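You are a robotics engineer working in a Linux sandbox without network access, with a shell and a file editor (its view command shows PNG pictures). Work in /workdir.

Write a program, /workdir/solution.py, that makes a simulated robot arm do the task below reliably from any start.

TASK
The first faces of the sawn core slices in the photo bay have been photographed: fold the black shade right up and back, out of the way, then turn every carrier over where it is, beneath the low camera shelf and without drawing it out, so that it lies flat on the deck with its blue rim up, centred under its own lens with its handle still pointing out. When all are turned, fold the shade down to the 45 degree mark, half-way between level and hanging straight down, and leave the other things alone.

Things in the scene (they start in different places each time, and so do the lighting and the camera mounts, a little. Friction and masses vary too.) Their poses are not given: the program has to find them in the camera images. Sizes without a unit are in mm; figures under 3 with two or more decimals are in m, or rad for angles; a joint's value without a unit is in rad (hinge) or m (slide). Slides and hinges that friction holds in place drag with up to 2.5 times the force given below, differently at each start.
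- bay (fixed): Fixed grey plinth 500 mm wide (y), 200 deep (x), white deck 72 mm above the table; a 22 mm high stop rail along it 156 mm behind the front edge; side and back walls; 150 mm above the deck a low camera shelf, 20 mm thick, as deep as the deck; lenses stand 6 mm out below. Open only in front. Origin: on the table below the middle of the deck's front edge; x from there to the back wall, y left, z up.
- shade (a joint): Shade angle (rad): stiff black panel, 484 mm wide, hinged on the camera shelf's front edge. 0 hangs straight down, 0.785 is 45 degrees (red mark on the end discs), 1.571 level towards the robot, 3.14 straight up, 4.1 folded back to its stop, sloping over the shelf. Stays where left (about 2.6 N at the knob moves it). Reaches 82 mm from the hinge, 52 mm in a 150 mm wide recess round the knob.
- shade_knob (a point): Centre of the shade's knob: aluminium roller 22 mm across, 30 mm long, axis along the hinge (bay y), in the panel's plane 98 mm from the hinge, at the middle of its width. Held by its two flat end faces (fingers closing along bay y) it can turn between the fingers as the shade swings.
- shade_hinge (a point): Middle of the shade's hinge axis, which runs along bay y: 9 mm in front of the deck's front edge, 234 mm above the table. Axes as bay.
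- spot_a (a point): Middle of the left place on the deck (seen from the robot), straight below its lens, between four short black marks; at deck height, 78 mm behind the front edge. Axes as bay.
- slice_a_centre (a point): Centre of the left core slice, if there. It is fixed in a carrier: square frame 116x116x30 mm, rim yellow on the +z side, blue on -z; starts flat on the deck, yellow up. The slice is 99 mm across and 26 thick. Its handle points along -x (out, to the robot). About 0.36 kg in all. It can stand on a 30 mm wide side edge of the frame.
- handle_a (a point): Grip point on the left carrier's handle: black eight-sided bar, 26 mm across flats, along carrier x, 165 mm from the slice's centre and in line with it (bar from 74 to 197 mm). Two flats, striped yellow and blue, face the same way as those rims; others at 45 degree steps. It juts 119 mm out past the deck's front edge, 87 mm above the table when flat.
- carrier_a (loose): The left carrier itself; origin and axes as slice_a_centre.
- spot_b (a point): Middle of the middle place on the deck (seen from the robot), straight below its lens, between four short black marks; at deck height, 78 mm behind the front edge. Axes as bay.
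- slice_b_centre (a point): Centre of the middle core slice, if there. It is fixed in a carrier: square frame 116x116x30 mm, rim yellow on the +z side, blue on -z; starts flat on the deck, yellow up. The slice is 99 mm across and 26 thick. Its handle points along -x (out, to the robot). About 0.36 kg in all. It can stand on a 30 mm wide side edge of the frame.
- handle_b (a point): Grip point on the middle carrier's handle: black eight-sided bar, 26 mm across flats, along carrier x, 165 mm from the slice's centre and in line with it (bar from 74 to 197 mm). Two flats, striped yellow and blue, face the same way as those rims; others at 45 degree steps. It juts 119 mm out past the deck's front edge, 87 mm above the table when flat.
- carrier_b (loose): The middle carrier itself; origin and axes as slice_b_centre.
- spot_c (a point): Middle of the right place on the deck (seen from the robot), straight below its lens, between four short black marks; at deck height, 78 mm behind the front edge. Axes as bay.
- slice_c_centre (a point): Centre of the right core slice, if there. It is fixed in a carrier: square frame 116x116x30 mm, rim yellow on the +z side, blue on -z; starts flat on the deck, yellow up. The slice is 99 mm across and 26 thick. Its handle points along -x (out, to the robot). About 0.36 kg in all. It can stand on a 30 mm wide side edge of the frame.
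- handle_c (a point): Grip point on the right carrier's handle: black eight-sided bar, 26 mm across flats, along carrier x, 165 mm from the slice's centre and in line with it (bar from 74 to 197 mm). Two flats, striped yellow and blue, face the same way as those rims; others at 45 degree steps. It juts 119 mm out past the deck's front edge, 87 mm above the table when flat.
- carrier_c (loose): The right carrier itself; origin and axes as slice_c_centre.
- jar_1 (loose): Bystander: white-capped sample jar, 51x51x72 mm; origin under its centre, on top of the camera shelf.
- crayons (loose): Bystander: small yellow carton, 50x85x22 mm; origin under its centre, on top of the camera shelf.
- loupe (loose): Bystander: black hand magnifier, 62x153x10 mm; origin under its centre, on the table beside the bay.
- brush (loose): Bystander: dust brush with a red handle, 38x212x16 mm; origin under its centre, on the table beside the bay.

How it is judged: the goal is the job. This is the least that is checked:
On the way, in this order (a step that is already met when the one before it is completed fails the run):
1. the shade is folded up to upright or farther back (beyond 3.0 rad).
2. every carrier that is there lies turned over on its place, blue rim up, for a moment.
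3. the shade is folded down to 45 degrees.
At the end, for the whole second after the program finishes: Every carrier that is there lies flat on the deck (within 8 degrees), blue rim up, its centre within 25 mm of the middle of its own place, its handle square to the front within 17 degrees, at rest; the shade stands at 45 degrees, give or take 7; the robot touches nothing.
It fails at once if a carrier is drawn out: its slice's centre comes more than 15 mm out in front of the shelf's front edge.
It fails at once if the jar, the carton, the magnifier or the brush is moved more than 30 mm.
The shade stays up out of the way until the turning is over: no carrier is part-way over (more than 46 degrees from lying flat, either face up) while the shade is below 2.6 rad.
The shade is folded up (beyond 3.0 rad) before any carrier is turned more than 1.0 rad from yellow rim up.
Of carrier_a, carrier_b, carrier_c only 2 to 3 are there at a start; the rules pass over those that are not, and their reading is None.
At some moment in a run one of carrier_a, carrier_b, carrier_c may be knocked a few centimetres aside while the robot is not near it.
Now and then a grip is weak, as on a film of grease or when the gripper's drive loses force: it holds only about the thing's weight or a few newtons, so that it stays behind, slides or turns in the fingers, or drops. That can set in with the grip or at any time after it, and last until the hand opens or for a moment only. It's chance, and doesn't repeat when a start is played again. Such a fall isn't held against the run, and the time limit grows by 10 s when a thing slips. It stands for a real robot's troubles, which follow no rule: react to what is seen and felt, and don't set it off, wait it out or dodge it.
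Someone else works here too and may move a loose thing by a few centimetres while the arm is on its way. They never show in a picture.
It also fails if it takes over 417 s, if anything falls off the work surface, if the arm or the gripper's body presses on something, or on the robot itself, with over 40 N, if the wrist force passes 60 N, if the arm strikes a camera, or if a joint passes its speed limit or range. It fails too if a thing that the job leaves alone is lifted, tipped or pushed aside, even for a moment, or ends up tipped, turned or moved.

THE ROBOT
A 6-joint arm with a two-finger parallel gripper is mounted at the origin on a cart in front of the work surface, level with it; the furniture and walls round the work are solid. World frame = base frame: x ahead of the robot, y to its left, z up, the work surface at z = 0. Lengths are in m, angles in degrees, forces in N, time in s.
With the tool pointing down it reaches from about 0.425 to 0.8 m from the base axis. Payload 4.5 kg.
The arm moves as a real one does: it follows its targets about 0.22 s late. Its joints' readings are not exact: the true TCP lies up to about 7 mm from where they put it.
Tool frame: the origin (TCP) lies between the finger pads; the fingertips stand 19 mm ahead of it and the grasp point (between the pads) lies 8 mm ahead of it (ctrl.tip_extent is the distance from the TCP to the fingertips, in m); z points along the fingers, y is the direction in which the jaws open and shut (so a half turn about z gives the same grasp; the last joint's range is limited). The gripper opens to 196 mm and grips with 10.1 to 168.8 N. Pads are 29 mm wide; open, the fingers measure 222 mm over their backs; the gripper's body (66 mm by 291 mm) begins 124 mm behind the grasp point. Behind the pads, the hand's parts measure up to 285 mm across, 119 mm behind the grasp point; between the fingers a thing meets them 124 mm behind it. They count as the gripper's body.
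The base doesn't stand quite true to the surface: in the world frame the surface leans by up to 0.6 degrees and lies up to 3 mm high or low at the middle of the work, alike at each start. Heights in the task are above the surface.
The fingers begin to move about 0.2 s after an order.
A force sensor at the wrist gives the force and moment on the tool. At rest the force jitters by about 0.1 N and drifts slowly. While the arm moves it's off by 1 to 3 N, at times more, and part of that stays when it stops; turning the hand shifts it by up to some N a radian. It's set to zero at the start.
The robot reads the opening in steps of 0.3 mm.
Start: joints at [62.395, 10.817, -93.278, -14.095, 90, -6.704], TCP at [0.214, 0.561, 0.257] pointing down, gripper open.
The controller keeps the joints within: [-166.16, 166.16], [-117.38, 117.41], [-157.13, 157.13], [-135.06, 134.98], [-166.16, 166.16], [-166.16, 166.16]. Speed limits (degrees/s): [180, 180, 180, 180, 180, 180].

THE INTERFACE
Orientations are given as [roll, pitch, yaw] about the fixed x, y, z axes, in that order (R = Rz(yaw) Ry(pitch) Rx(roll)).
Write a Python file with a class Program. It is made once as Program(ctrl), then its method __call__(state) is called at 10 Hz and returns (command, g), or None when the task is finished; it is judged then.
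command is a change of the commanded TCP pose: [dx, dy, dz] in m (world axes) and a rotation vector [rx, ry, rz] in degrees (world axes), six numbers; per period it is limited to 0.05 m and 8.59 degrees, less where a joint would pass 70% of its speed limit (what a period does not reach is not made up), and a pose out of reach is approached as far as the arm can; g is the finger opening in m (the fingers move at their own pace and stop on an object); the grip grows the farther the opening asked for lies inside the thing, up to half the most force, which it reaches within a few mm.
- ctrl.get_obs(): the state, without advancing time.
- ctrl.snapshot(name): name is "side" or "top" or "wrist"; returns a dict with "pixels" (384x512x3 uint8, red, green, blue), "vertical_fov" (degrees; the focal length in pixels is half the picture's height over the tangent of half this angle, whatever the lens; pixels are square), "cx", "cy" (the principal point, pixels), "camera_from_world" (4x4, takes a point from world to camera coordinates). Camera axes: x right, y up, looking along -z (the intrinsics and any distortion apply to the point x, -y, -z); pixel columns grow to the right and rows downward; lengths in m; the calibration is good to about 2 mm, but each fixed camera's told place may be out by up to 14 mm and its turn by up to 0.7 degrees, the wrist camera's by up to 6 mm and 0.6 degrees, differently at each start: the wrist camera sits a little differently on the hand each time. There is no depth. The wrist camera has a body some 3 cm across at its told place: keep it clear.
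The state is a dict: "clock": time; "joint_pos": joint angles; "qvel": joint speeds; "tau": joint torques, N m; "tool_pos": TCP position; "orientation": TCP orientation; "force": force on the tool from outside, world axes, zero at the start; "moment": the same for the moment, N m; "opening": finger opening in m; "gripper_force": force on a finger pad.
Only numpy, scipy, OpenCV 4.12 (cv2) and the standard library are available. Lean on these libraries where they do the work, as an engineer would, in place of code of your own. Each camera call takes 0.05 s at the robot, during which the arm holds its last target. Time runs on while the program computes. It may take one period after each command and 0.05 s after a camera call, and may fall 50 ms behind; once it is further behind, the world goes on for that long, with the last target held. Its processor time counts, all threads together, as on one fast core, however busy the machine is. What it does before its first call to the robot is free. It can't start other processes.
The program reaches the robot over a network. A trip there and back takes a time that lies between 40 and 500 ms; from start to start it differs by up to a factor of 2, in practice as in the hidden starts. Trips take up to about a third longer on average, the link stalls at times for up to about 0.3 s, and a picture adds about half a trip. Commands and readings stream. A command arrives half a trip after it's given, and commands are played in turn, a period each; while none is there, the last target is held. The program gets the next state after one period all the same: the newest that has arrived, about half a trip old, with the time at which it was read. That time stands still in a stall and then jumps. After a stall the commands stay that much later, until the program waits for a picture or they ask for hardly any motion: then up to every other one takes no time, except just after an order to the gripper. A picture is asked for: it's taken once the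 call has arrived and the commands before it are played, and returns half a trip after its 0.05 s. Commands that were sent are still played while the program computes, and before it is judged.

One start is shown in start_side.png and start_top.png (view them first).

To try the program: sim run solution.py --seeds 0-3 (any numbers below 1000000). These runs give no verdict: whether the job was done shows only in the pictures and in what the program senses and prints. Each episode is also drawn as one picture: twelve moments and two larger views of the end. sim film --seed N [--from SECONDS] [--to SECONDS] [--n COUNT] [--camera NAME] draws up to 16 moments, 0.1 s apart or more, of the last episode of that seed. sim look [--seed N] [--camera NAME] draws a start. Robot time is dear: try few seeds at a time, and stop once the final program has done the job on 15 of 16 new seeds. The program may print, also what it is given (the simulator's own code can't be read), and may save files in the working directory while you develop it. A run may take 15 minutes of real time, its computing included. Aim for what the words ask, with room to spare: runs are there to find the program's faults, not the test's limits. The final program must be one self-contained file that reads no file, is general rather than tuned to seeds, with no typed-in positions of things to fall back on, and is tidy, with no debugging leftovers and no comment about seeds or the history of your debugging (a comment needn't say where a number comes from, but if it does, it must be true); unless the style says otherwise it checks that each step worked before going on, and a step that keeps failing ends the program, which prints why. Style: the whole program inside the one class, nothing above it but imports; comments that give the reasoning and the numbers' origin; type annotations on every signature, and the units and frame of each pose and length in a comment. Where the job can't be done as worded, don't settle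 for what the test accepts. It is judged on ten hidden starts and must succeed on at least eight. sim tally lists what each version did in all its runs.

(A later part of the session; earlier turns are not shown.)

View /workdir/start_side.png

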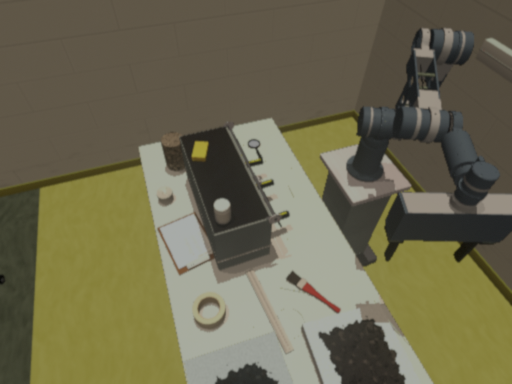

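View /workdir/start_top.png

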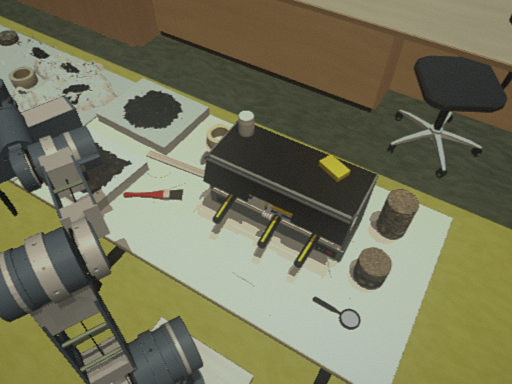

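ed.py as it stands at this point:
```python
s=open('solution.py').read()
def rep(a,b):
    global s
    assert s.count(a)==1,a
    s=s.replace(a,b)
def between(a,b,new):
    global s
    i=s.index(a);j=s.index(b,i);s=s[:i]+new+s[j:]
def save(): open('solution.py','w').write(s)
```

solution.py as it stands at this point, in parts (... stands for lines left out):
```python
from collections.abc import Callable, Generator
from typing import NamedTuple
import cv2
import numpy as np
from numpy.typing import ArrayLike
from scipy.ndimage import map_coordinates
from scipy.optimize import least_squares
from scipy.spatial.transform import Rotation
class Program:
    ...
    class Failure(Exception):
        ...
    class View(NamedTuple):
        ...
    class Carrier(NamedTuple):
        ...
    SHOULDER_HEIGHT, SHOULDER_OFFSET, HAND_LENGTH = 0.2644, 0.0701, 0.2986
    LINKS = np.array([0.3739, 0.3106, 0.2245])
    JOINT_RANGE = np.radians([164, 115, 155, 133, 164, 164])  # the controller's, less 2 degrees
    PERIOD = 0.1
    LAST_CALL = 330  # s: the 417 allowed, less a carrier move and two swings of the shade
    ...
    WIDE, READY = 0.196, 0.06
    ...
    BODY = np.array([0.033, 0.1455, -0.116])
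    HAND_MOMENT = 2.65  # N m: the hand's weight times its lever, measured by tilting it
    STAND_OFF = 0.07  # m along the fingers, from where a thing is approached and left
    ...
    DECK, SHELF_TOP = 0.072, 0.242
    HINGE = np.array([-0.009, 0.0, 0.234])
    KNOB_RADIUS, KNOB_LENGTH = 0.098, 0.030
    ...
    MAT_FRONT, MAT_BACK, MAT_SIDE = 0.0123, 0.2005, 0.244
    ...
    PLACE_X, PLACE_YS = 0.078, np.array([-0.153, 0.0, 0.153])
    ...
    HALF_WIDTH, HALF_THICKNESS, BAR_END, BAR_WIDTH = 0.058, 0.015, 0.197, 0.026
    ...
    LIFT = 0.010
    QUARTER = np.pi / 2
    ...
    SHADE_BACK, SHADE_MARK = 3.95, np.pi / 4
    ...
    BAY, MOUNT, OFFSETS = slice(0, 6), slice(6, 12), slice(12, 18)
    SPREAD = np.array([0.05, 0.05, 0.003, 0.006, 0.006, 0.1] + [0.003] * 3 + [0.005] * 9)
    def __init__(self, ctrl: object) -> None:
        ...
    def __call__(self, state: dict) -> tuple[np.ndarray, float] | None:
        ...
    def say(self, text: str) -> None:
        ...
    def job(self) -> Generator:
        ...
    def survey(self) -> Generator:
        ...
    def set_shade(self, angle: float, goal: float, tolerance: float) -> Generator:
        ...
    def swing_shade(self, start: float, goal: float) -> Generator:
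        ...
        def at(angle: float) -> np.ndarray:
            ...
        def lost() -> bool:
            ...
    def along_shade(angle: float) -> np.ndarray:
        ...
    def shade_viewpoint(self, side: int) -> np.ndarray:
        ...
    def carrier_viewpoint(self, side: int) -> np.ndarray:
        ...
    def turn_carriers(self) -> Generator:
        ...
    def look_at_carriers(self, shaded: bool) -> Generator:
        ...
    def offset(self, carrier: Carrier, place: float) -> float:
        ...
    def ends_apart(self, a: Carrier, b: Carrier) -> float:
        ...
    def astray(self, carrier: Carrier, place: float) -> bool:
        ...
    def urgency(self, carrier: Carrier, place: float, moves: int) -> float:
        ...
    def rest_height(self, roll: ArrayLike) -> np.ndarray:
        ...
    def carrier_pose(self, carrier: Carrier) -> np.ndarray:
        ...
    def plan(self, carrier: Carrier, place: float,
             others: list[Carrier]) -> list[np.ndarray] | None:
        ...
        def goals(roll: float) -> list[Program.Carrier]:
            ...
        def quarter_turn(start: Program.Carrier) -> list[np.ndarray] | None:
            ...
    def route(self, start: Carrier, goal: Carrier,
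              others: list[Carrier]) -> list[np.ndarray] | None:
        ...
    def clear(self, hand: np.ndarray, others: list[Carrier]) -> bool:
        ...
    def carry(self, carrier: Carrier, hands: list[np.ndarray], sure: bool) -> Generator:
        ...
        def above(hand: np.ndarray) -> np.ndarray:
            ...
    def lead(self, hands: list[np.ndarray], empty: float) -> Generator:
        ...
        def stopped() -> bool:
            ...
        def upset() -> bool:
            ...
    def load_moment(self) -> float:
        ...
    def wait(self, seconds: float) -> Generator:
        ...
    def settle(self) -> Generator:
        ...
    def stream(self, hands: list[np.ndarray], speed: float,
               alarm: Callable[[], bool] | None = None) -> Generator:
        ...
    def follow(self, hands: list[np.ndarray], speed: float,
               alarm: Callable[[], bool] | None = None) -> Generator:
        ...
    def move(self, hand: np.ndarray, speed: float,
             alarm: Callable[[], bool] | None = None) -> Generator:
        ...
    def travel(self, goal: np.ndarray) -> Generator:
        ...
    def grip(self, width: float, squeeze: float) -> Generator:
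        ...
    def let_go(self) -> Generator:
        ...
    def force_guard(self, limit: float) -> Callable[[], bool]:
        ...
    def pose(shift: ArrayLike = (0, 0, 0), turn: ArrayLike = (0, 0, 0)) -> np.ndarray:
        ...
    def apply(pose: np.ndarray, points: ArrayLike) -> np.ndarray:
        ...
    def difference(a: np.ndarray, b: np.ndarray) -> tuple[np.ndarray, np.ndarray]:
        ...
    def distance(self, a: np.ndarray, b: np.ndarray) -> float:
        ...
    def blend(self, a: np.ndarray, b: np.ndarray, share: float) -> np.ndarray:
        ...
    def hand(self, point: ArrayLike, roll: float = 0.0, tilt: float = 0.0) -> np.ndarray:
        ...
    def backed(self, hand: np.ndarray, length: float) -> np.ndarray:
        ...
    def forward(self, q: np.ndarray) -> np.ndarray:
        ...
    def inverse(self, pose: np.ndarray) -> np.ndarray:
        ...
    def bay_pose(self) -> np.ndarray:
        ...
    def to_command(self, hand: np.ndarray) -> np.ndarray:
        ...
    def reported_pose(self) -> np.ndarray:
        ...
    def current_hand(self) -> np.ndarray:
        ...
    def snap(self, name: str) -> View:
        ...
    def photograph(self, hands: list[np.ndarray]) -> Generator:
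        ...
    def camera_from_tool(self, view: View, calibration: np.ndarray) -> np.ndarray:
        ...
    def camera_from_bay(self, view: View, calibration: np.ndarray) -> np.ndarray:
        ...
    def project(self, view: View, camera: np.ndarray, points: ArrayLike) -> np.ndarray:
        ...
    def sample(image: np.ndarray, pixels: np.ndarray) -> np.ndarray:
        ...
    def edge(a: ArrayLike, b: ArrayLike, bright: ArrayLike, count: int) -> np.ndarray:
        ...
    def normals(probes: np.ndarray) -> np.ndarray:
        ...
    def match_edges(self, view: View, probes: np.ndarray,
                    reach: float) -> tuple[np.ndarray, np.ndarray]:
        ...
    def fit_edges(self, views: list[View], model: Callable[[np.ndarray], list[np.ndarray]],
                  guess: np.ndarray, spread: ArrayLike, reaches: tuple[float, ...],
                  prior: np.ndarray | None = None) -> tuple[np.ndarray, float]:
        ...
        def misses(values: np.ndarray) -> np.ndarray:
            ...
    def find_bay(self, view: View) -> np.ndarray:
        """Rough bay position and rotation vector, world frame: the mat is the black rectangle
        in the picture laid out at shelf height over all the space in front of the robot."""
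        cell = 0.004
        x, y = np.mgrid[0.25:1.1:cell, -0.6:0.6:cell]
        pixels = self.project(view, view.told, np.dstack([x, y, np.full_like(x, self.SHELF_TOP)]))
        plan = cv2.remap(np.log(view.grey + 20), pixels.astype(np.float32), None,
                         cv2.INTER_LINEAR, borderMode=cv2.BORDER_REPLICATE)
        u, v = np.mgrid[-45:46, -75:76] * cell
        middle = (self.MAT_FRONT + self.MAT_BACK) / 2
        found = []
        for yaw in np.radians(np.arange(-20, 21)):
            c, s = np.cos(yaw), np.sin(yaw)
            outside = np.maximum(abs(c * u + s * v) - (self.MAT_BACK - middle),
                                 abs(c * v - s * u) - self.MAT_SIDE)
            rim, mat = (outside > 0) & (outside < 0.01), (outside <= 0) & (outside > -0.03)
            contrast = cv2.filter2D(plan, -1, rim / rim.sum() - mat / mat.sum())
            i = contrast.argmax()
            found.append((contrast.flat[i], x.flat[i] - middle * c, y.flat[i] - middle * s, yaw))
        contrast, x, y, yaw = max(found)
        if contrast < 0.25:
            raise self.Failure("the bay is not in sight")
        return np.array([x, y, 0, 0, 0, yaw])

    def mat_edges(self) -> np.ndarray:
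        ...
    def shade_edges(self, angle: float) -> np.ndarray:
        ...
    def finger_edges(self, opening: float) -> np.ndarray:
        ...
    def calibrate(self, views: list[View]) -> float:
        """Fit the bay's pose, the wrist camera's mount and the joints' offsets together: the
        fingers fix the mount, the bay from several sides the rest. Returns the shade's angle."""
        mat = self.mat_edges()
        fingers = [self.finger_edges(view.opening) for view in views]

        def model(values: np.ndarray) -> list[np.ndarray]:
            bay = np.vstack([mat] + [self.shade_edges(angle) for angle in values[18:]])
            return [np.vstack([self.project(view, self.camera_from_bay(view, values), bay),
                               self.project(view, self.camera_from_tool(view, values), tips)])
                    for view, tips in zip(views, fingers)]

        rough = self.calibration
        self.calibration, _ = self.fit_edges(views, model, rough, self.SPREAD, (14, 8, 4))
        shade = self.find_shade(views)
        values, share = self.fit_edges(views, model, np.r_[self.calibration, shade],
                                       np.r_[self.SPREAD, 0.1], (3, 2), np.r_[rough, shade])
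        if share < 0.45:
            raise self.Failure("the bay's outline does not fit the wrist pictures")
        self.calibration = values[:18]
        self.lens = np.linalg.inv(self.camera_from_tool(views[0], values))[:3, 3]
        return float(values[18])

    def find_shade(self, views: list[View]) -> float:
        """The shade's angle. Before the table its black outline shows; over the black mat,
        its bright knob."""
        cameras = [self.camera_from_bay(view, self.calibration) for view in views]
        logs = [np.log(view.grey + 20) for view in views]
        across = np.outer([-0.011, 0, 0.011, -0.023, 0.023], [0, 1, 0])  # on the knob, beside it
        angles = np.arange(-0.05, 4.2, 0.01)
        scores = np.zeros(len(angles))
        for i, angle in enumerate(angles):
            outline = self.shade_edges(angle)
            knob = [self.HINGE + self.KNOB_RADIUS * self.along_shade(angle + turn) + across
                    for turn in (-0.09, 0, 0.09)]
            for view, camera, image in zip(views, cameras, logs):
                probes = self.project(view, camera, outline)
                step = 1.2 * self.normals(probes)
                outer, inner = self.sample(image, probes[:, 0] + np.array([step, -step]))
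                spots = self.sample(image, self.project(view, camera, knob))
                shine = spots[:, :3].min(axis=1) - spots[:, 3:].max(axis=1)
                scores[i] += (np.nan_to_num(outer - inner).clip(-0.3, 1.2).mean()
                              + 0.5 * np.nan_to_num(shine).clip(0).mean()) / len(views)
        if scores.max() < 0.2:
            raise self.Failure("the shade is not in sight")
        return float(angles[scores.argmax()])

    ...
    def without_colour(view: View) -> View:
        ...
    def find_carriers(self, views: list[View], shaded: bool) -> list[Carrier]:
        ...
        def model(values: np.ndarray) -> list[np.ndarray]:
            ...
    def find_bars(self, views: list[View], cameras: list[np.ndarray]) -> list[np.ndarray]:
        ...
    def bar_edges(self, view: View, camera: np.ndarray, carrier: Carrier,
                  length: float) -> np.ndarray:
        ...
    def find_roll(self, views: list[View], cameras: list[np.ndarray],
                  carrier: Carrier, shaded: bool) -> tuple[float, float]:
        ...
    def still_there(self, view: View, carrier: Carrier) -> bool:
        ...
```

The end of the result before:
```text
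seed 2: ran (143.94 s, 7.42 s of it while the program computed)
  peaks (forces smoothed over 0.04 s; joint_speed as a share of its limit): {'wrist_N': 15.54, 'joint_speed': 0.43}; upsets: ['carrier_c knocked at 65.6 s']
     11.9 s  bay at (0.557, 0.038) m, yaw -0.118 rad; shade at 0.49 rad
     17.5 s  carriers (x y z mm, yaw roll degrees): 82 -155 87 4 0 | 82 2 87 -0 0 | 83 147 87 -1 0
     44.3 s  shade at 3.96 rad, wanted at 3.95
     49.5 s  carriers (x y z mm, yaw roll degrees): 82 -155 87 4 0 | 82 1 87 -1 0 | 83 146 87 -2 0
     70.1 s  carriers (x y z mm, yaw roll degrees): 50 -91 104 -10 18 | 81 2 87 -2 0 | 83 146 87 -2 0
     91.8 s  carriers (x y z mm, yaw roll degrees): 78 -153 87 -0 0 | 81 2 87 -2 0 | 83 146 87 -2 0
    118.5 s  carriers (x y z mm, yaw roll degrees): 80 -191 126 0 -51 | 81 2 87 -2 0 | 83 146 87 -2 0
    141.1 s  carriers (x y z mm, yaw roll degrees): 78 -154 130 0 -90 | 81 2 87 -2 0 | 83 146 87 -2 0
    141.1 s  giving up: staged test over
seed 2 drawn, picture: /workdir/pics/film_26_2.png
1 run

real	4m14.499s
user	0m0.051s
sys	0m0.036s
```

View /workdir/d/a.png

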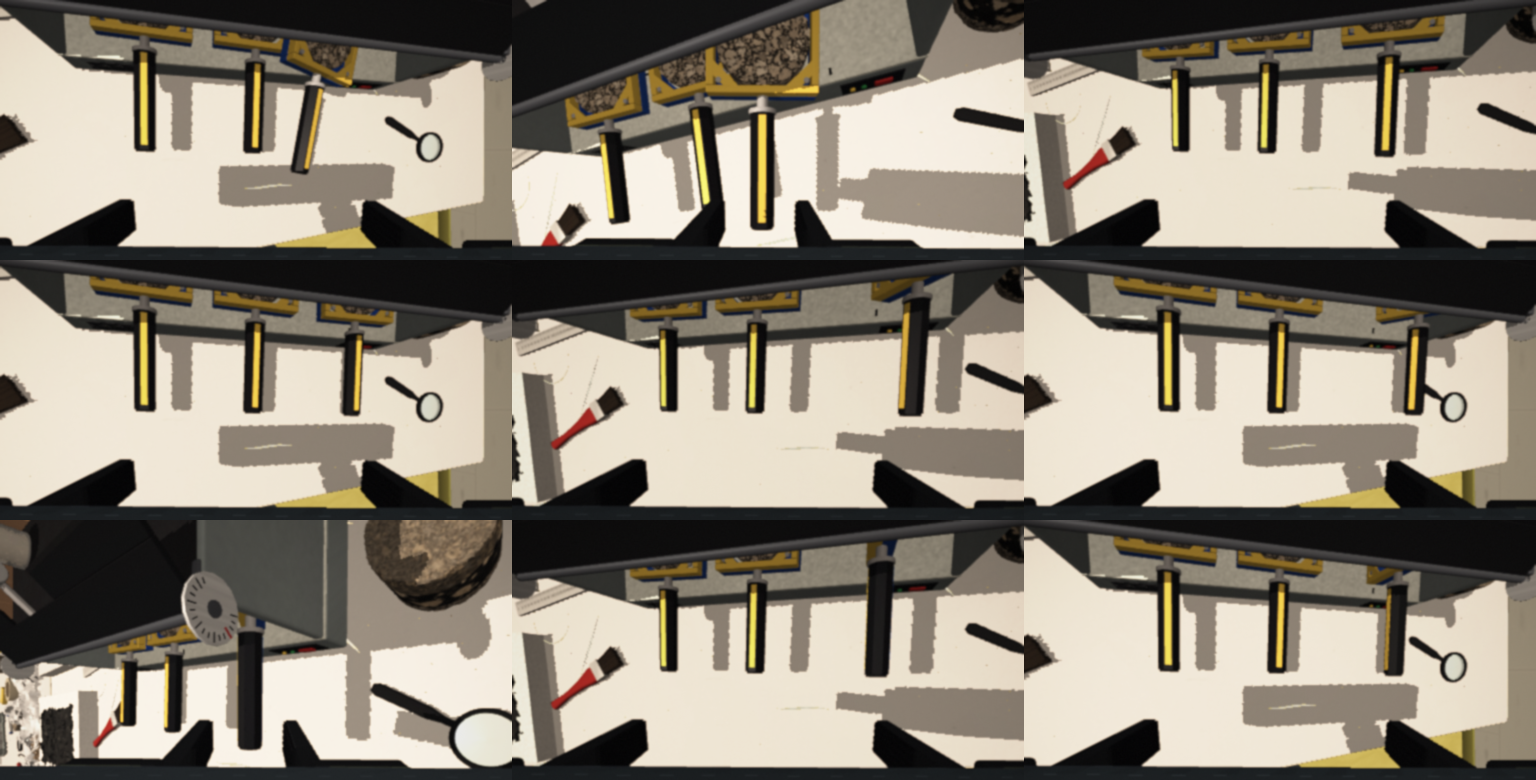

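```bash
cd /workdir; sed -n 1,470p solution.py; awk 'length>100{print FILENAME": "FNR}' solution.py
```

```bash
cd /workdir; sed -n '/finding the carriers/,$p' solution.py; wc -l solution.py
```

```text
from collections.abc import Callable, Generator
from typing import NamedTuple

import cv2
import numpy as np
from numpy.typing import ArrayLike
from scipy.ndimage import map_coordinates
from scipy.optimize import least_squares
from scipy.spatial.transform import Rotation


class Program:
    """Fold the shade back, turn every carrier over in its place, set the shade to 45 degrees.

    The hand is too wide to roll half a turn above the table, so a carrier goes over in two
    quarter turns: gripped on the handle's slanting flats, it is rolled onto its side edge,
    let go, gripped afresh and rolled down onto its other face. Every move is chosen from new
    pictures, so a knock or a slip just leaves another state to go on from.

    Lengths are in m, angles in rad, forces in N and times in s unless a comment says
    otherwise. Poses are 4x4 matrices. The world, tool, bay and carrier frames are those of
    the task. A "hand" is the tool's pose in the bay frame.
    """

    class Failure(Exception):
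        """A step has failed for good; the text says why."""

    class View(NamedTuple):
        """A picture and what is needed to project into it."""
        rgb: np.ndarray
        grey: np.ndarray
        focal: float        # pixels
        centre: np.ndarray  # principal point, pixels
        told: np.ndarray    # camera from world, as the robot tells it
        joints: np.ndarray  # joint readings, rad
        opening: float      # m

    class Carrier(NamedTuple):
        """A carrier's centre in the bay frame (m), its yaw, and its roll about the handle (rad):
        0 is yellow up, +-pi/2 standing on a side edge, +-pi blue up."""
        x: float
        y: float
        z: float
        yaw: float
        roll: float

    # Arm, m: fitted to the joint angles and TCP poses that the robot reports.
    SHOULDER_HEIGHT, SHOULDER_OFFSET, HAND_LENGTH = 0.2644, 0.0701, 0.2986
    LINKS = np.array([0.3739, 0.3106, 0.2245])
    JOINT_RANGE = np.radians([164, 115, 155, 133, 164, 164])  # the controller's, less 2 degrees
    PERIOD = 0.1
    LAST_CALL = 330  # s: the 417 allowed, less a carrier move and two swings of the shade
    # Finger openings, m: the largest, and one with 15 mm or more each side of knob or handle.
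    WIDE, READY = 0.196, 0.06
    # The gripper body's corner nearest the fingers, tool frame, m, from the task.
    BODY = np.array([0.033, 0.1455, -0.116])
    HAND_MOMENT = 2.65  # N m: the hand's weight times its lever, measured by tilting it
    STAND_OFF = 0.07  # m along the fingers, from where a thing is approached and left

    # Bay frame, m, from the task.
    DECK, SHELF_TOP = 0.072, 0.242
    HINGE = np.array([-0.009, 0.0, 0.234])
    KNOB_RADIUS, KNOB_LENGTH = 0.098, 0.030
    # Bay frame, m, measured in wrist pictures: the black mat that covers the shelf.
    MAT_FRONT, MAT_BACK, MAT_SIDE = 0.0123, 0.2005, 0.244
    # The places, bay frame, m: x from the task, y measured on the deck's marks in wrist pictures.
    PLACE_X, PLACE_YS = 0.078, np.array([-0.153, 0.0, 0.153])
    # Carrier, m, from the task: half the frame's width and thickness; the bar's end and width.
    HALF_WIDTH, HALF_THICKNESS, BAR_END, BAR_WIDTH = 0.058, 0.015, 0.197, 0.026
    # The frame's 120 mm diagonal leaves 24 mm between deck and lens; 10 mm of it go below.
    LIFT = 0.010
    QUARTER = np.pi / 2
    # Shade angles: folded back leaves the knob 15 mm short of the stop at 4.1.
    SHADE_BACK, SHADE_MARK = 3.95, np.pi / 4

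    # The calibration vector and the spread expected of each entry (m and rad; about half the
    # bounds that the task gives, and wide for the bay's place on the table).
    BAY, MOUNT, OFFSETS = slice(0, 6), slice(6, 12), slice(12, 18)
    SPREAD = np.array([0.05, 0.05, 0.003, 0.006, 0.006, 0.1] + [0.003] * 3 + [0.005] * 9)

    def __init__(self, ctrl: object) -> None:
        cv2.setNumThreads(1)
        self.ctrl = ctrl
        self.state: dict = {}
        self.target = np.eye(4)  # the commanded TCP pose, world frame
        self.jaws = self.WIDE    # the commanded finger opening
        self.calibration = np.zeros(18)
        self.lens = np.zeros(3)  # the wrist camera's position, tool frame, m
        self.places: list[float] = []  # bay y (m) of the places that have a carrier, right first
        self.steps = self.job()

    def __call__(self, state: dict) -> tuple[np.ndarray, float] | None:
        self.state = state
        try:
            return next(self.steps, None)
        except self.Failure as reason:
            self.say(f"giving up: {reason}")
            return None

    def say(self, text: str) -> None:
        print(f"{self.state['clock']:5.1f} s  {text}")

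    # ------------------------------------------------------------------ the job

    def job(self) -> Generator:
        self.target = self.reported_pose()
        shade = yield from self.survey()
        yield from self.look_at_carriers(shaded=True)  # to learn whose place is whose
        while True:
            shade = yield from self.set_shade(shade, self.SHADE_BACK, 0.25)
            turned = yield from self.turn_carriers()
            shade = yield from self.set_shade(shade, self.SHADE_MARK, np.radians(3))
            # A carrier may have been knocked meanwhile; only the handles' ends show now.
            seen = yield from self.look_at_carriers(shaded=True)
            if len(seen) == len(turned) and max(map(self.ends_apart, seen, turned)) < 0.008:
                self.say("done: all carriers lie blue up on their places, the shade is on its mark")
                return
            if self.state["clock"] > self.LAST_CALL:
                raise self.Failure("a carrier has moved and no time is left to put it back")

    def survey(self) -> Generator:
        """Locate the bay and calibrate on it. Returns the shade's angle."""
        self.calibration[self.BAY] = self.find_bay(self.snap("top"))
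        views = yield from self.photograph([self.shade_viewpoint(1), self.shade_viewpoint(0)])
        self.calibration[self.BAY] = self.find_bay(views[-1])
        # The last view looks straight down, with the fingers against the bare table.
        views += yield from self.photograph([self.shade_viewpoint(-1),
                                             self.hand([-0.13, 0.0, 0.37])])
        shade = self.calibrate(views)
        x, y, _, _, _, yaw = self.calibration[self.BAY]
        self.say(f"bay at ({x:.3f}, {y:.3f}) m, yaw {yaw:.3f} rad; shade at {shade:.2f} rad")
        return shade

    # ------------------------------------------------------------------ the shade

    def set_shade(self, angle: float, goal: float, tolerance: float) -> Generator:
        """Swing the shade from angle until it is seen at goal. Returns the angle seen."""
        for _ in range(5):
            yield from self.swing_shade(angle, goal)
            views = yield from self.photograph([self.shade_viewpoint(s) for s in (-1, 1)])
            angle = self.find_shade(views)
            self.say(f"shade at {angle:.2f} rad, wanted at {goal:.2f}")
            if abs(angle - goal) < tolerance:
                return angle
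        raise self.Failure("the shade does not go where it is led")

    def swing_shade(self, start: float, goal: float) -> Generator:
        """Lead the knob round the hinge, letting it turn between the fingers."""
        def at(angle: float) -> np.ndarray:
            # The more steeply the panel hangs, the more tilt the fingers need to pass in front of
            # it. The knob sits 3 mm ahead of the TCP, so that the pads cover its end faces.
            tilt = np.radians(np.interp(angle, [0, 1], [28, 15]))
            knob = self.HINGE + self.KNOB_RADIUS * self.along_shade(angle)
            return self.backed(self.hand(knob, tilt=tilt), 0.003)

        def lost() -> bool:
            return self.state["gripper_force"] < 0.5

        self.jaws = self.READY
        yield from self.travel(self.backed(at(start), self.STAND_OFF))
        # The grip grows by 37 N per mm (measured), so this gives 15 N: enough for the hinge's
        # drag, yet the knob slides in the pads before the stiff arm can strain the hinge.
        if ((yield from self.move(at(start), 0.05, self.force_guard(15)))
                and (yield from self.grip(self.KNOB_LENGTH, 0.0004))):
            blocked = self.force_guard(35)
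            arc = [at(angle) for angle in np.linspace(start, goal, 60)]
            if not (yield from self.follow(arc, 0.035, lambda: lost() or blocked())):
                self.say("the knob slipped or caught")
        yield from self.let_go()

    @staticmethod
    def along_shade(angle: float) -> np.ndarray:
        """Unit vector from the hinge to the knob, bay frame."""
        return np.array([-np.sin(angle), 0.0, -np.cos(angle)])

    def shade_viewpoint(self, side: int) -> np.ndarray:
        """Hand from which the shelf and the whole swing are seen; side is 1 left, -1 right."""
        return self.hand([-0.125, 0.1 * side, 0.41], np.radians(-18 * side), np.radians(23))

    # ------------------------------------------------------------------ the carriers

    def carrier_viewpoint(self, side: int) -> np.ndarray:
        """Hand from which all handles show beyond the fingertips; side is 1 left, -1 right."""
        return self.hand([-0.17, 0.06 * side, 0.27], np.radians(-16 * side), np.radians(5))

    def turn_carriers(self) -> Generator:
        """Look and make the most urgent move until no move is left. Returns the carriers."""
        moves = [0] * len(self.PLACE_YS)
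        missed = None
        while True:
            carriers = yield from self.look_at_carriers(shaded=False)
            urgencies = [self.urgency(*each) for each in zip(carriers, self.places, moves)]
            if not any(urgencies):
                return carriers
            for i in sorted(np.flatnonzero(urgencies), key=lambda k: -urgencies[k]):
                if hands := self.plan(carriers[i], self.places[i], carriers[:i] + carriers[i + 1:]):
                    break
            else:
                raise self.Failure("no carrier that needs a move can be gripped safely")
            moves[i] += 1
            if moves[i] > 9:
                raise self.Failure(f"the carrier at y = {self.places[i]} m will not go over")
            # If the close look missed a carrier that had not moved, it is not asked again.
            sure = missed is not None and self.ends_apart(missed, carriers[i]) < 0.004
            missed = None if (yield from self.carry(carriers[i], hands, sure)) else carriers[i]

    def look_at_carriers(self, shaded: bool) -> Generator:
        """Returns the carriers, right first. They cannot pass each other, so once the places in
        use are known, their order tells whose is whose however far one is knocked."""
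        for attempt in range(3):
            side = 1 if self.current_hand()[1, 3] > 0 else -1
            higher = self.pose([0, 0, 0.02 * attempt])
            views = yield from self.photograph([higher @ self.carrier_viewpoint(s)
                                                for s in (side, -side)])
            carriers = self.find_carriers(views, shaded)
            self.say("carriers (x y z mm, yaw roll degrees): " + " | ".join(
                " ".join(f"{v:.0f}" for v in np.r_[np.multiply(c[:3], 1000), np.degrees(c[3:])])
                for c in carriers))
            nearest = {self.PLACE_YS[abs(self.PLACE_YS - c.y).argmin()] for c in carriers}
            if len(nearest) == len(carriers) > len(self.places):
                self.places = sorted(nearest)
            if len(carriers) == len(self.places) >= 2:
                return carriers
        raise self.Failure("the carriers are not all to be seen on the deck")

    def offset(self, carrier: Carrier, place: float) -> float:
        """Distance (m) of a carrier's centre from the place at this bay y."""
        return float(np.hypot(carrier.x - self.PLACE_X, carrier.y - place))

    def ends_apart(self, a: Carrier, b: Carrier) -> float:
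        """Distance (m) between the ends of two carriers' handles."""
        ends = [self.apply(self.carrier_pose(c), [-self.BAR_END, 0, 0]) for c in (a, b)]
        return float(np.linalg.norm(ends[0] - ends[1]))

    def astray(self, carrier: Carrier, place: float) -> bool:
        """Is it far enough out to crowd the 37 mm gap to its neighbour, or the task's limits?"""
        return self.offset(carrier, place) > 0.017 or abs(carrier.yaw) > np.radians(9)

    def urgency(self, carrier: Carrier, place: float, moves: int) -> float:
        """How soon a carrier needs a move; 0 if it needs none."""
        if carrier.roll % self.QUARTER:  # leaning on the wall or on a neighbour
            return 5
        if self.astray(carrier, place):
            return 4 + self.offset(carrier, place)
        if abs(carrier.roll) < np.pi:
            return 3 if carrier.roll else 2
        untidy = self.offset(carrier, place) > 0.008 or abs(carrier.yaw) > np.radians(4)
        return int(untidy and moves < 5 and self.state["clock"] < self.LAST_CALL)

    def rest_height(self, roll: ArrayLike) -> np.ndarray:
        """Bay z of the centre of a carrier that touches the deck at this roll."""
        return (self.DECK + self.HALF_WIDTH * abs(np.sin(roll))
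                + self.HALF_THICKNESS * abs(np.cos(roll)))

    def carrier_pose(self, carrier: Carrier) -> np.ndarray:
        """The carrier frame in the bay frame."""
        return self.pose(carrier[:3], [0, 0, carrier.yaw]) @ self.pose(turn=[carrier.roll, 0, 0])

    def plan(self, carrier: Carrier, place: float,
             others: list[Carrier]) -> list[np.ndarray] | None:
        """Hands for the carrier's next move: a quarter turn onwards if there is room for it,
        otherwise a shift onto its place that makes the room; None if neither is safe."""
        def goals(roll: float) -> list[Program.Carrier]:
            # Slanted 45 degrees, the body passes within millimetres of the next handle. Room is
            # won by setting this handle aside, a third by shifting and the rest by yawing.
            return [self.Carrier(self.PLACE_X, place + aside / 3, self.rest_height(roll),
                                 -aside * 2 / 3 / 0.165, roll)
                    for aside in sorted(np.linspace(-0.03, 0.03, 13), key=abs)]

        def quarter_turn(start: Program.Carrier) -> list[np.ndarray] | None:
            if start.roll:
                ends = goals(2 * start.roll)
            else:  # begin with the body on the side away from the bay's middle
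                first = self.QUARTER if place >= 0 else -self.QUARTER
                ends = [goals(first)[0], goals(-first)[0]]
            return next(filter(None, (self.route(start, end, others) for end in ends)), None)

        rest = round(carrier.roll / self.QUARTER) * self.QUARTER
        over = abs(rest) == np.pi
        if carrier.roll == rest and not over and not self.astray(carrier, place):
            if hands := quarter_turn(carrier):
                return hands
        for goal in goals(rest):
            # The turn must stay possible if the shift ends a degree out.
            if over or all(quarter_turn(goal._replace(yaw=goal.yaw + e)) for e in (-0.02, 0.02)):
                if hands := self.route(carrier, goal, others):
                    return hands
        # Neighbours that are themselves astray leave no room yet; put this one back meanwhile.
        misplaced = carrier.roll != rest or self.astray(carrier, place)
        return self.route(carrier, goals(rest)[0], others) if misplaced else None

    def route(self, start: Carrier, goal: Carrier,
              others: list[Carrier]) -> list[np.ndarray] | None:
        """Hands that lift a carrier, take it to goal with its lowest edge just above the deck,
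        and set it down; None if no grip keeps the robot clear all the way."""
        way = np.linspace(start, goal, 13)
        if start.roll % self.QUARTER:  # take it off what it leans on before levelling it
            aside = goal._replace(roll=start.roll)
            way = np.vstack([np.linspace(start, aside, 7), np.linspace(aside, goal, 7)[1:]])
        lifted = [self.Carrier(x, y, self.rest_height(roll) + self.LIFT, yaw, roll)
                  for x, y, _, yaw, roll in way]
        poses = [self.carrier_pose(c) for c in (start, *lifted, goal)]
        # Of the flats, 45 degrees apart, take the pair that has the hand upright half-way.
        flat = -round((start.roll + goal.roll) / 2 / (np.pi / 4)) * np.pi / 4
        # Tilt keeps the wrist camera off the shelf but folds the elbow towards its limit.
        for along in (0.165, 0.178, 0.145, 0.125):
            for tilt in np.radians([11, 8, 14, 18, 4, 0]):
                # With the bar's axis 10 mm ahead of the TCP the pads still cover its flats.
                grip = self.backed(self.hand([-along, 0, 0], flat, tilt), 0.010)
                hands = [pose @ grip for pose in poses]
                if all(self.clear(hand, others) for hand in hands[-1:] + hands[:-1]):
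                    return hands
        return None

    def clear(self, hand: np.ndarray, others: list[Carrier]) -> bool:
        """Is this hand clear of the other handles and of the bay, and within the joints' range?"""
        bar = np.outer(np.linspace(0.074, self.BAR_END, 12), [-1, 0, 0])
        fingertip = np.array([0.0145, self.READY / 2 + 0.013, 0.019])  # outer corner, tool frame
        for other in others:
            points = self.apply(np.linalg.inv(hand) @ self.carrier_pose(other), bar)
            points[:, :2] = abs(points[:, :2])
            gap = min(np.linalg.norm((points - corner).clip(0), axis=1).min()
                      for corner in (self.BODY, fingertip)) - self.BAR_WIDTH / 2
            if gap < 0.004:
                return False
        # The camera's centre stays 35 mm, and the body's front edge 20 mm, from the hinge, the
        # folded shade, the bay's front and the end discs (in the pictures about 32 mm in radius).
        front_edge = np.linspace(self.BODY, self.BODY * [1, -1, 1], 15)
        x, y, z = (self.apply(hand, np.vstack([self.lens, front_edge])) - self.HINGE).T
        to_front = np.hypot(x.clip(None, 0), (z - x.clip(0)).clip(0))
        to_discs = np.hypot((np.hypot(x, z) - 0.032).clip(0), abs(y) - 0.255)
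        gaps = np.minimum(to_front, to_discs)
        if gaps[0] < 0.035 or gaps[1:].min() < 0.02:
            return False
        return bool(np.all(abs(self.inverse(self.bay_pose() @ hand)) < self.JOINT_RANGE))

    def carry(self, carrier: Carrier, hands: list[np.ndarray], sure: bool) -> Generator:
        """Grip the carrier at the first of the hands, take it through them and let go. Unless
        sure, first look whether it is still there. Returns whether it was."""
        def above(hand: np.ndarray) -> np.ndarray:
            # At this height the slanted hand passes over a standing carrier's handle.
            return self.pose([-0.02, 0, 0.23 - hand[2, 3]]) @ hand

        self.jaws = self.READY
        ready = self.backed(hands[0], self.STAND_OFF)
        yield from self.follow([above(ready), ready], 0.15)
        there = sure or self.still_there(self.snap("wrist"), carrier)
        if there:
            empty = self.load_moment()
            # 8 mm of squeeze gives the full grip, which the frame's overhang needs.
            if ((yield from self.move(hands[0], 0.05, self.force_guard(15)))
                    and (yield from self.grip(self.BAR_WIDTH, 0.008))):
                yield from self.lead(hands, empty)
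            yield from self.let_go()
        else:
            self.say("the carrier is not where it was seen")
        yield from self.stream([above(self.current_hand())], 0.15)
        return there

    def lead(self, hands: list[np.ndarray], empty: float) -> Generator:
        """Take the gripped carrier through the hands; if it slips or catches, set it down at
        the nearer end of them. empty is the load moment (N m) before it was gripped."""
        def stopped() -> bool:
            return blocked() or self.state["opening"] < self.BAR_WIDTH - 0.004

        def upset() -> bool:
            # Held out, a carrier adds about 0.7 N m; sunk onto the deck, about 0.2 (measured).
            return stopped() or self.load_moment() - empty < 0.35

        blocked = self.force_guard(25)
        yield from self.move(hands[1], 0.03, stopped)
        if (yield from self.follow(hands[2:-1], 0.1, upset)):
            yield from self.move(hands[-1], 0.02, stopped)
            return
        self.say("the carrier slipped or caught")
        yield from self.settle()
        here = int(np.argmin([self.distance(self.current_hand(), hand) for hand in hands]))
        yield from self.follow(hands[here:] if 2 * here > len(hands) else hands[here::-1],
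                               0.06, stopped)

    def load_moment(self) -> float:
        """The wrist's moment about bay y (N m), less that of the hand's own weight."""
        fingers = self.reported_pose()[:3, 2]
        moment = self.state["moment"] - self.HAND_MOMENT * np.cross(fingers, [0, 0, -1])
        return float(moment @ self.bay_pose()[:3, 1])

    # ------------------------------------------------------------------ moving

    def wait(self, seconds: float) -> Generator:
        for _ in range(round(seconds / self.PERIOD)):
            yield np.zeros(6), self.jaws

    def settle(self) -> Generator:
        """Wait until the readings, which come late, show the arm at rest on its target."""
        for _ in range(25):
            yield from self.wait(self.PERIOD)
            resting = np.abs(self.state["qvel"]).max() < 0.5  # degrees/s
            if resting and self.distance(self.reported_pose(), self.target) < 0.002:
                return
        # Off target with nothing pushing: the controller cut a step short, so count on from here.
        if resting and np.linalg.norm(self.state["force"]) < 8:
            self.target = self.reported_pose()

    def stream(self, hands: list[np.ndarray], speed: float,
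               alarm: Callable[[], bool] | None = None) -> Generator:
        """Command an eased move through the hands at a mean speed (m/s). False on the alarm."""
        poses = [self.target] + [self.to_command(hand) for hand in hands]
        marks = np.cumsum([0] + [self.distance(a, b) + 1e-9 for a, b in zip(poses, poses[1:])])
        count = int(marks[-1] / speed / self.PERIOD) + 4
        for share in 0.5 - 0.5 * np.cos(np.linspace(0, np.pi, count + 1)[1:]):
            if alarm and alarm():
                return False
            index = np.interp(share * marks[-1], marks, np.arange(len(poses)))
            leg = min(int(index), len(poses) - 2)
            pose = self.blend(poses[leg], poses[leg + 1], index - leg)
            shift, turn = self.difference(self.target, pose)
            self.target = pose
            yield np.r_[shift, np.degrees(turn)], self.jaws
        return True

    def follow(self, hands: list[np.ndarray], speed: float,
               alarm: Callable[[], bool] | None = None) -> Generator:
        """As stream, and wait for the arm to arrive."""
        if not (yield from self.stream(hands, speed, alarm)):
            return False
        yield from self.settle()
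        return not (alarm and alarm())

    def move(self, hand: np.ndarray, speed: float,
             alarm: Callable[[], bool] | None = None) -> Generator:
        return (yield from self.follow([hand], speed, alarm))

    def travel(self, goal: np.ndarray) -> Generator:
        """Go to a hand through free space, round the front of the shade's swing if need be."""
        start = self.current_hand()
        hands = [goal]
        low, high = sorted([start[:3, 3], goal[:3, 3]], key=lambda point: point[2])
        if low[2] < 0.36 and max(low[0], high[0]) > -0.12 and high[2] > 0.3:
            corner = self.blend(start, goal, 0.5)
            corner[[0, 2], 3] = -0.16, 0.40
            hands = [corner, goal]
        yield from self.follow(hands, 0.2)

    def grip(self, width: float, squeeze: float) -> Generator:
        """Close to squeeze inside a thing of this width. Returns whether it is held."""
        self.jaws = width - squeeze
        held = 0
        for _ in range(30):
            yield from self.wait(self.PERIOD)
            touching = self.state["gripper_force"] > 1
            held = held + 1 if touching and abs(self.state["opening"] - width) < 0.003 else 0
            if held == 4:
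                return True
        self.say(f"no grip: the fingers stopped at {self.state['opening']:.4f} m")
        return False

    def let_go(self) -> Generator:
        """Open the fingers and draw back along them."""
        self.jaws = self.READY
        for _ in range(40):
            yield from self.wait(self.PERIOD)
            if self.state["opening"] > self.READY - 0.01:
                yield from self.stream([self.backed(self.current_hand(), self.STAND_OFF)], 0.1)
                return
        raise self.Failure("the fingers do not open")

    def force_guard(self, limit: float) -> Callable[[], bool]:
        """An alarm for the wrist force straying more than limit from what it is now."""
        before = np.array(self.state["force"])
        return lambda: bool(np.linalg.norm(self.state["force"] - before) > limit)
```

```text
    # ------------------------------------------------------------------ finding the carriers

    @staticmethod
    def without_colour(view: View) -> View:
        """The view with strong colours made black, so that a striped bar is one dark shape."""
        least, most = view.rgb.min(axis=2), view.rgb.max(axis=2)
        return view._replace(grey=(least - 0.5 * (most - least)).clip(0))

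    def find_carriers(self, views: list[View], shaded: bool) -> list[Carrier]:
        """The carriers on the deck, right first, from two wrist views of their handles."""
        views = [self.without_colour(view) for view in views]
        cameras = [self.camera_from_bay(view, self.calibration) for view in views]
        length = 0.045 if shaded else 0.1  # of a bar that shows; the lowered shade hides the rest

        def model(values: np.ndarray) -> list[np.ndarray]:
            return [self.bar_edges(view, camera, self.Carrier(*values, 0), length)
                    for view, camera in zip(views, cameras)]

        fits = []
        for guess in self.find_bars(views, cameras):
            values, share = self.fit_edges(views, model, guess, [0.02, 0.02, 0.02, 0.1], (8, 4, 2))
            roll, colour = self.find_roll(views, cameras, self.Carrier(*values, 0), shaded)
            if share > 0.55 and colour > 0.02:
                x, y, z, yaw = values
                z = z if roll % self.QUARTER else self.rest_height(roll)
                fits.append((share, self.Carrier(x, y, z, yaw, roll)))
        carriers = []
        for _, fit in sorted(fits, reverse=True):  # of several fits to one bar, keep the best
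            if all(self.ends_apart(fit, kept) > 0.024 and abs(fit.y - kept.y) > 0.045
                   for kept in carriers):
                carriers.append(fit)
        return sorted(carriers, key=lambda carrier: carrier.y)

    def find_bars(self, views: list[View], cameras: list[np.ndarray]) -> list[np.ndarray]:
        """Rough x, y, z, yaw (bay frame) of a carrier for each dark bar's end before the bay.
        Laid out at the right height, between lying and standing, the views agree on it."""
        cell = 0.003
        x, y = np.mgrid[-0.21:-0.02:cell, -0.33:0.33:cell]
        u, v = np.mgrid[-20:21, -20:21] * cell
        poses, scores = [], []
        for z in np.linspace(self.rest_height(0), self.rest_height(self.QUARTER), 4):
            grid = np.dstack([x, y, np.full_like(x, z)])
            plan = np.mean([np.log(np.nan_to_num(self.sample(
                view.grey, self.project(view, camera, grid))).clip(40, 160) + 20)
                for view, camera in zip(views, cameras)], axis=0)
            for yaw in np.radians(np.arange(-32, 33, 4)):
                along, across = np.cos(yaw) * u + np.sin(yaw) * v, np.cos(yaw) * v - np.sin(yaw) * u
                beside, inline = abs(along - 0.027) < 0.025, abs(across) < 0.012
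                bar, *around = (cv2.filter2D(plan, -1, part / part.sum()) for part in (
                    beside & inline, inline & (abs(along + 0.008) < 0.006),
                    beside & (abs(across - 0.022) < 0.004), beside & (abs(across + 0.022) < 0.004)))
                poses.append((z, yaw))
                scores.append(np.min(around, axis=0) - bar)
        best, which = np.max(scores, axis=0) * (x < -0.07), np.argmax(scores, axis=0)
        bars = []
        while best.max() > 0.25 and len(bars) < 10:
            i = best.argmax()
            z, yaw = poses[which.flat[i]]
            bars.append(np.array([x.flat[i] + self.BAR_END * np.cos(yaw),
                                  y.flat[i] + self.BAR_END * np.sin(yaw), z, yaw]))
            best[np.hypot(x - x.flat[i], y - y.flat[i]) < 0.03] = 0
        return bars

    def bar_edges(self, view: View, camera: np.ndarray, carrier: Carrier,
                  length: float) -> np.ndarray:
        """Projected probes on the outline of the bar's outer length: 14 on each side, then 4 on
        its end. The octagon is taken as round, which leaves its centre line where it is."""
        camera = camera @ self.carrier_pose(carrier)
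        eye = np.linalg.inv(camera)[:3, 3]
        near = eye * [0, 1, 1] / np.linalg.norm(eye[1:])
        side = np.cross([1, 0, 0], near)
        radius, end = self.BAR_WIDTH / 2, np.array([-self.BAR_END, 0, 0])
        parts = [self.edge(end + radius * s + [0.006, 0, 0], end + radius * s + [length, 0, 0],
                           s, 14) for s in (side, -side)]
        rim = end + radius * near * np.sign(eye[0] - end[0])
        parts.append(self.edge(rim - 0.006 * side, rim + 0.006 * side, [-1, 0, 0], 4))
        return self.project(view, camera, np.vstack(parts))

    def find_roll(self, views: list[View], cameras: list[np.ndarray],
                  carrier: Carrier, shaded: bool) -> tuple[float, float]:
        """The roll that best puts stripes and rims on yellow and blue and suits the bar's
        height, and how well it does (0 for no colour at all)."""
        # Carrier frame, yellow side; the blue side is its mirror image.
        stripe = [(x, y, 0.013) for x in np.linspace(-0.187, -0.15, 6) for y in (-0.003, 0.003)]
        across = [] if shaded else [-0.052, -0.04, -0.028, 0.028, 0.04, 0.052]
        rim = [(-0.054, y, 0.015) for y in across]
        front = [(-0.058, y, 0.008) for y in across]
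        yellow = np.array(stripe + rim + front)
        points = np.vstack([yellow, yellow * [1, 1, -1]])
        sign, on_front = np.sign(points[:, 2]), abs(points[:, 2]) < 0.01
        rolls = np.radians(np.arange(-180, 180, 3))
        scores = -0.02 * ((self.rest_height(rolls) - carrier.z) / 0.004) ** 2
        for view, camera in zip(views, cameras):
            warm, cold = view.rgb[..., :2].mean(axis=2), view.rgb[..., 2]
            yellowness = (warm - cold) / (warm + cold + 20)
            for i, roll in enumerate(rolls):
                seen = camera @ self.carrier_pose(carrier._replace(roll=roll))
                shows = on_front | (sign * (np.linalg.inv(seen)[2, 3] - points[:, 2]) > 0.03)
                colours = sign * self.sample(yellowness, self.project(view, seen, points))
                scores[i] += np.nansum(colours[shows]) / (len(yellow) + len(front)) / len(views)
        roll = rolls[scores.argmax()]
        # Nothing can prop a carrier within 10 degrees of lying or standing.
        rest = round(roll / self.QUARTER) * self.QUARTER
        return (rest if abs(roll - rest) < np.radians(10) else roll), float(scores.max())

    def still_there(self, view: View, carrier: Carrier) -> bool:
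        """Are the bar's sides, and one end or the other, within 6 pixels (about 6 mm) of where
        they are expected? The gripper's body may hide the outer end, an end disc the inner."""
        camera = self.camera_from_bay(view, self.calibration)
        outline = self.bar_edges(view, camera, carrier, 0.09)
        _, y, z = np.linalg.inv(camera)[:3, 3] - carrier[:3]
        facing = self.carrier_pose(carrier._replace(roll=np.arctan2(-y, z)))
        collar = self.edge([-0.074, -0.004, 0.013], [-0.074, 0.004, 0.013], [1, 0, 0], 4)
        probes = np.vstack([outline, self.project(view, camera @ facing, collar)])
        found = self.match_edges(self.without_colour(view), probes, 6)[1].any(axis=1)
        return bool(found[:-8].mean() > 0.6 and found[-8:].sum() >= 3)
856 solution.py
```

```bash
cd /workdir; python3 - <<'E'
import ed
from ed import *
between('''    def wait(self''','''    def settle''','''    def hold(self) -> tuple[np.ndarray, float]:
        """The command that keeps the arm where it is for one period."""
        return np.zeros(6), self.jaws

''')
ed.s=ed.s.replace("yield from self.wait(self.PERIOD)","yield self.hold()")
rep('''the task. A "hand" is the tool's pose in the bay frame.
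''','''the task. A "hand" is the tool's pose in the bay frame. Steps that take time are
    generators, which yield one command per period.
''')
rep("sunk onto the deck, about 0.2 (measured).","sunk onto the deck, 0.3 at most (measured).")
rep("# Nothing can prop a carrier within 10 degrees of lying or standing.","# Within 10 degrees of lying or standing a carrier settles by its own weight.")
rep('''    # The calibration vector and the spread expected of each entry (m and rad; about half the
    # bounds that the task gives, and wide for the bay's place on the table).
''','''    # The calibration vector (m and rad): the bay's position and rotation vector in the world
    # frame, the same for the mount's error in the wrist camera's frame, and the joints' offsets.
    # The spreads expected are of the size of the task's error bounds, and wide for the bay's place.
''')
rep('''        while True:
            shade = yield from self.set_shade(shade, self.SHADE_BACK''','''        while True:
            # Both tolerances lie well inside the task's: beyond 3.0 rad, and within 7 degrees.
            shade = yield from self.set_shade(shade, self.SHADE_BACK''')
rep('''            return 3 if carrier.roll else 2
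''','''            return 3 if carrier.roll else 2  # finish a standing one before starting another
        # A turned carrier is centred again if it is out by about a third of what is allowed.
''')
rep('''        # Tilt keeps the wrist camera off the shelf but folds''','''        # The task's grip point (m from the centre) comes first; the others suit a knocked carrier.
        # Tilt keeps the wrist camera off the shelf but folds''')
rep('''[-1, 0, 0])
        fingertip''','''[-1, 0, 0])  # axis, carrier frame
        fingertip''')
rep('''            if gap < 0.004:
''','''            if gap < 0.004:  # about twice the scatter of the handles' measured positions
''')
rep('''        if low[2] < 0.36 and''','''        # Bay frame, m: the knob sweeps out to x = -0.118 and up to z = 0.343.
        if low[2] < 0.36 and''')
rep('''            if share > 0.55 and''','''            # A handle fits in both views, so more than half its probes do, and shows some colour.
            if share > 0.55 and''')
rep('''        cell = 0.003
        x, y = np.mgrid[-0.21:-0.02:cell, -0.33:0.33:cell]
''','''        cell = 0.003
        x, y = np.mgrid[-0.21:-0.02:cell, -0.33:0.33:cell]  # bay frame, m: where handles can end
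''')
rep('''                along, across = np.cos(yaw) * u''','''                # The bar's last 50 mm must be darker than the strips past its end and beside it.
                along, across = np.cos(yaw) * u''')
rep('''        x, y = np.mgrid[0.25:1.1:cell, -0.6:0.6:cell]
''','''        x, y = np.mgrid[0.25:1.1:cell, -0.6:0.6:cell]  # world frame, m
''')
rep("        if contrast < 0.25:\n","        if contrast < 0.25:  # log brightness; the mat measures about 0.6 in top pictures\n")
rep("        if share < 0.45:\n","        if share < 0.45:  # about half of what a good fit reaches\n")
rep("        if scores.max() < 0.2:\n","        if scores.max() < 0.2:  # log brightness; the shade measures 0.6 or more in plain view\n")
rep('''" ".join(f"{v:.0f}" for v''','''" ".join(f"{round(v)}" for v''')
save()
E
awk 'length>100{print FILENAME": "FNR}' solution.py; time sim run solution.py --seeds 100-107 > d/f1.txt; cat > summ.py <<'E'
import sys
L=open(sys.argv[1]).read().splitlines()
for i,l in enumerate(L):
    if 'printed' in l or ('carriers (' in l and not any(k in L[i+1] for k in('wanted at 0.79','giving'))): continue
    print(l.replace("  peaks (forces smoothed over 0.04 s; joint_speed as a share of its limit):","   "))
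E
python3 summ.py d/f1.txt
```

```text
seed 100: ran (303.45 s, 14.66 s of it while the program computed)
    {'wrist_N': 25.36, 'joint_speed': 0.47}; upsets: ['carrier_c knocked at 8.7 s']
     10.7 s  bay at (0.553, 0.065) m, yaw 0.075 rad; shade at 0.44 rad
     40.8 s  shade at 4.00 rad, wanted at 3.95
     54.7 s  the carrier slipped or caught
     72.3 s  the carrier slipped or caught
    111.9 s  the carrier slipped or caught
    267.9 s  carriers (x y z mm, yaw roll degrees): 79 -153 87 0 -180 | 79 2 87 -1 -180 | 79 153 87 0 -180
    296.0 s  shade at 0.74 rad, wanted at 0.79
    300.8 s  done: all carriers lie blue up on their places, the shade is on its mark
seed 101: ran (256.31 s, 12.45 s of it while the program computed)
    {'wrist_N': 19.76, 'joint_speed': 0.4}; upsets: ['carrier_b knocked at 32.5 s']
     11.6 s  bay at (0.595, 0.044) m, yaw 0.021 rad; shade at 0.40 rad
     44.9 s  shade at 3.94 rad, wanted at 3.95
     59.2 s  the carrier slipped or caught
     97.6 s  the carrier slipped or caught
    190.8 s  the carrier slipped or caught
    223.4 s  carriers (x y z mm, yaw roll degrees): 80 -151 87 -1 -180 | 78 -1 87 0 -180
    248.3 s  shade at 0.78 rad, wanted at 0.79
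    253.3 s  done: all carriers lie blue up on their places, the shade is on its mark
seed 102: ran (245.31 s, 12.6 s of it while the program computed)
    {'wrist_N': 18.05, 'joint_speed': 0.45}; upsets: ['carrier_b knocked at 11.6 s']
     10.4 s  bay at (0.551, 0.067) m, yaw -0.062 rad; shade at 0.52 rad
     41.6 s  shade at 3.93 rad, wanted at 3.95
     72.3 s  the carrier slipped or caught
    214.9 s  carriers (x y z mm, yaw roll degrees): 79 -153 87 0 -180 | 79 -2 87 1 -180 | 79 150 87 2 -180
    238.1 s  shade at 0.79 rad, wanted at 0.79
    242.6 s  done: all carriers lie blue up on their places, the shade is on its mark
seed 103: ran (270.61 s, 14.47 s of it while the program computed)
    {'wrist_N': 15.19, 'joint_speed': 0.39}; upsets: ['carrier_b knocked at 27.0 s']
     10.8 s  bay at (0.590, 0.059) m, yaw -0.094 rad; shade at 0.35 rad
     42.9 s  shade at 3.94 rad, wanted at 3.95
    189.5 s  the carrier slipped or caught
    239.3 s  carriers (x y z mm, yaw roll degrees): 78 -153 87 0 -180 | 79 -1 87 0 -180 | 80 152 87 1 -180
    263.1 s  shade at 0.77 rad, wanted at 0.79
    267.7 s  done: all carriers lie blue up on their places, the shade is on its mark
seed 104: ran (302.97 s, 15.22 s of it while the program computed)
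    {'wrist_N': 20.55, 'joint_speed': 0.46}; upsets: ['carrier_a knocked at 31.0 s']
     10.9 s  bay at (0.569, 0.070) m, yaw -0.012 rad; shade at 0.37 rad
     43.1 s  shade at 3.96 rad, wanted at 3.95
    126.5 s  the carrier slipped or caught
    173.7 s  the carrier slipped or caught
    191.7 s  the carrier slipped or caught
    270.5 s  carriers (x y z mm, yaw roll degrees): 79 -148 87 -4 -180 | 79 -1 87 0 -180 | 80 151 87 1 -180
    295.2 s  shade at 0.78 rad, wanted at 0.79
    300.1 s  done: all carriers lie blue up on their places, the shade is on its mark
seed 105: ran (264.36 s, 13.07 s of it while the program computed)
    {'wrist_N': 17.82, 'joint_speed': 0.42}; upsets: ['carrier_b knocked at 31.1 s']
     10.6 s  bay at (0.579, 0.107) m, yaw -0.002 rad; shade at 0.43 rad
     42.0 s  shade at 3.96 rad, wanted at 3.95
     77.6 s  the carrier slipped or caught
    230.7 s  carriers (x y z mm, yaw roll degrees): 79 -152 87 0 -180 | 78 5 87 -2 -180 | 80 154 87 0 -180
    256.9 s  shade at 0.76 rad, wanted at 0.79
    261.6 s  done: all carriers lie blue up on their places, the shade is on its mark
seed 106: ran (212.37 s, 9.81 s of it while the program computed)
    {'wrist_N': 15.6, 'joint_speed': 0.42}; upsets: ['carrier_a knocked at 48.1 s']
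     11.2 s  bay at (0.572, 0.105) m, yaw -0.060 rad; shade at 0.51 rad
     43.0 s  shade at 3.96 rad, wanted at 3.95
     57.6 s  the carrier slipped or caught
    180.4 s  carriers (x y z mm, yaw roll degrees): 79 -154 87 0 -180 | 80 155 87 0 -180
    204.9 s  shade at 0.77 rad, wanted at 0.79
    209.8 s  done: all carriers lie blue up on their places, the shade is on its mark
seed 107: ran (232.87 s, 11.53 s of it while the program computed)
    {'wrist_N': 19.92, 'joint_speed': 0.48}; upsets: ['carrier_a knocked at 54.8 s']
     11.3 s  bay at (0.578, 0.055) m, yaw 0.061 rad; shade at 0.46 rad
     45.1 s  shade at 3.95 rad, wanted at 3.95
     59.5 s  the carrier slipped or caught
     97.5 s  the carrier slipped or caught
    200.3 s  carriers (x y z mm, yaw roll degrees): 79 2 87 -1 -180 | 79 152 87 0 -180
    225.1 s  shade at 0.77 rad, wanted at 0.79
    229.9 s  done: all carriers lie blue up on their places, the shade is on its mark
seed 100 drawn, picture: /workdir/pics/film_34_100.png
seed 101 drawn, picture: /workdir/pics/film_34_101.png
seed 102 drawn, picture: /workdir/pics/film_34_102.png
seed 103 drawn, picture: /workdir/pics/film_34_103.png
seed 104 drawn, picture: /workdir/pics/film_34_104.png
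seed 105 drawn, picture: /workdir/pics/film_34_105.png
seed 106 drawn, picture: /workdir/pics/film_34_106.png
seed 107 drawn, picture: /workdir/pics/film_34_107.png
8 run

real	15m28.301s
user	0m0.041s
sys	0m0.004s
```

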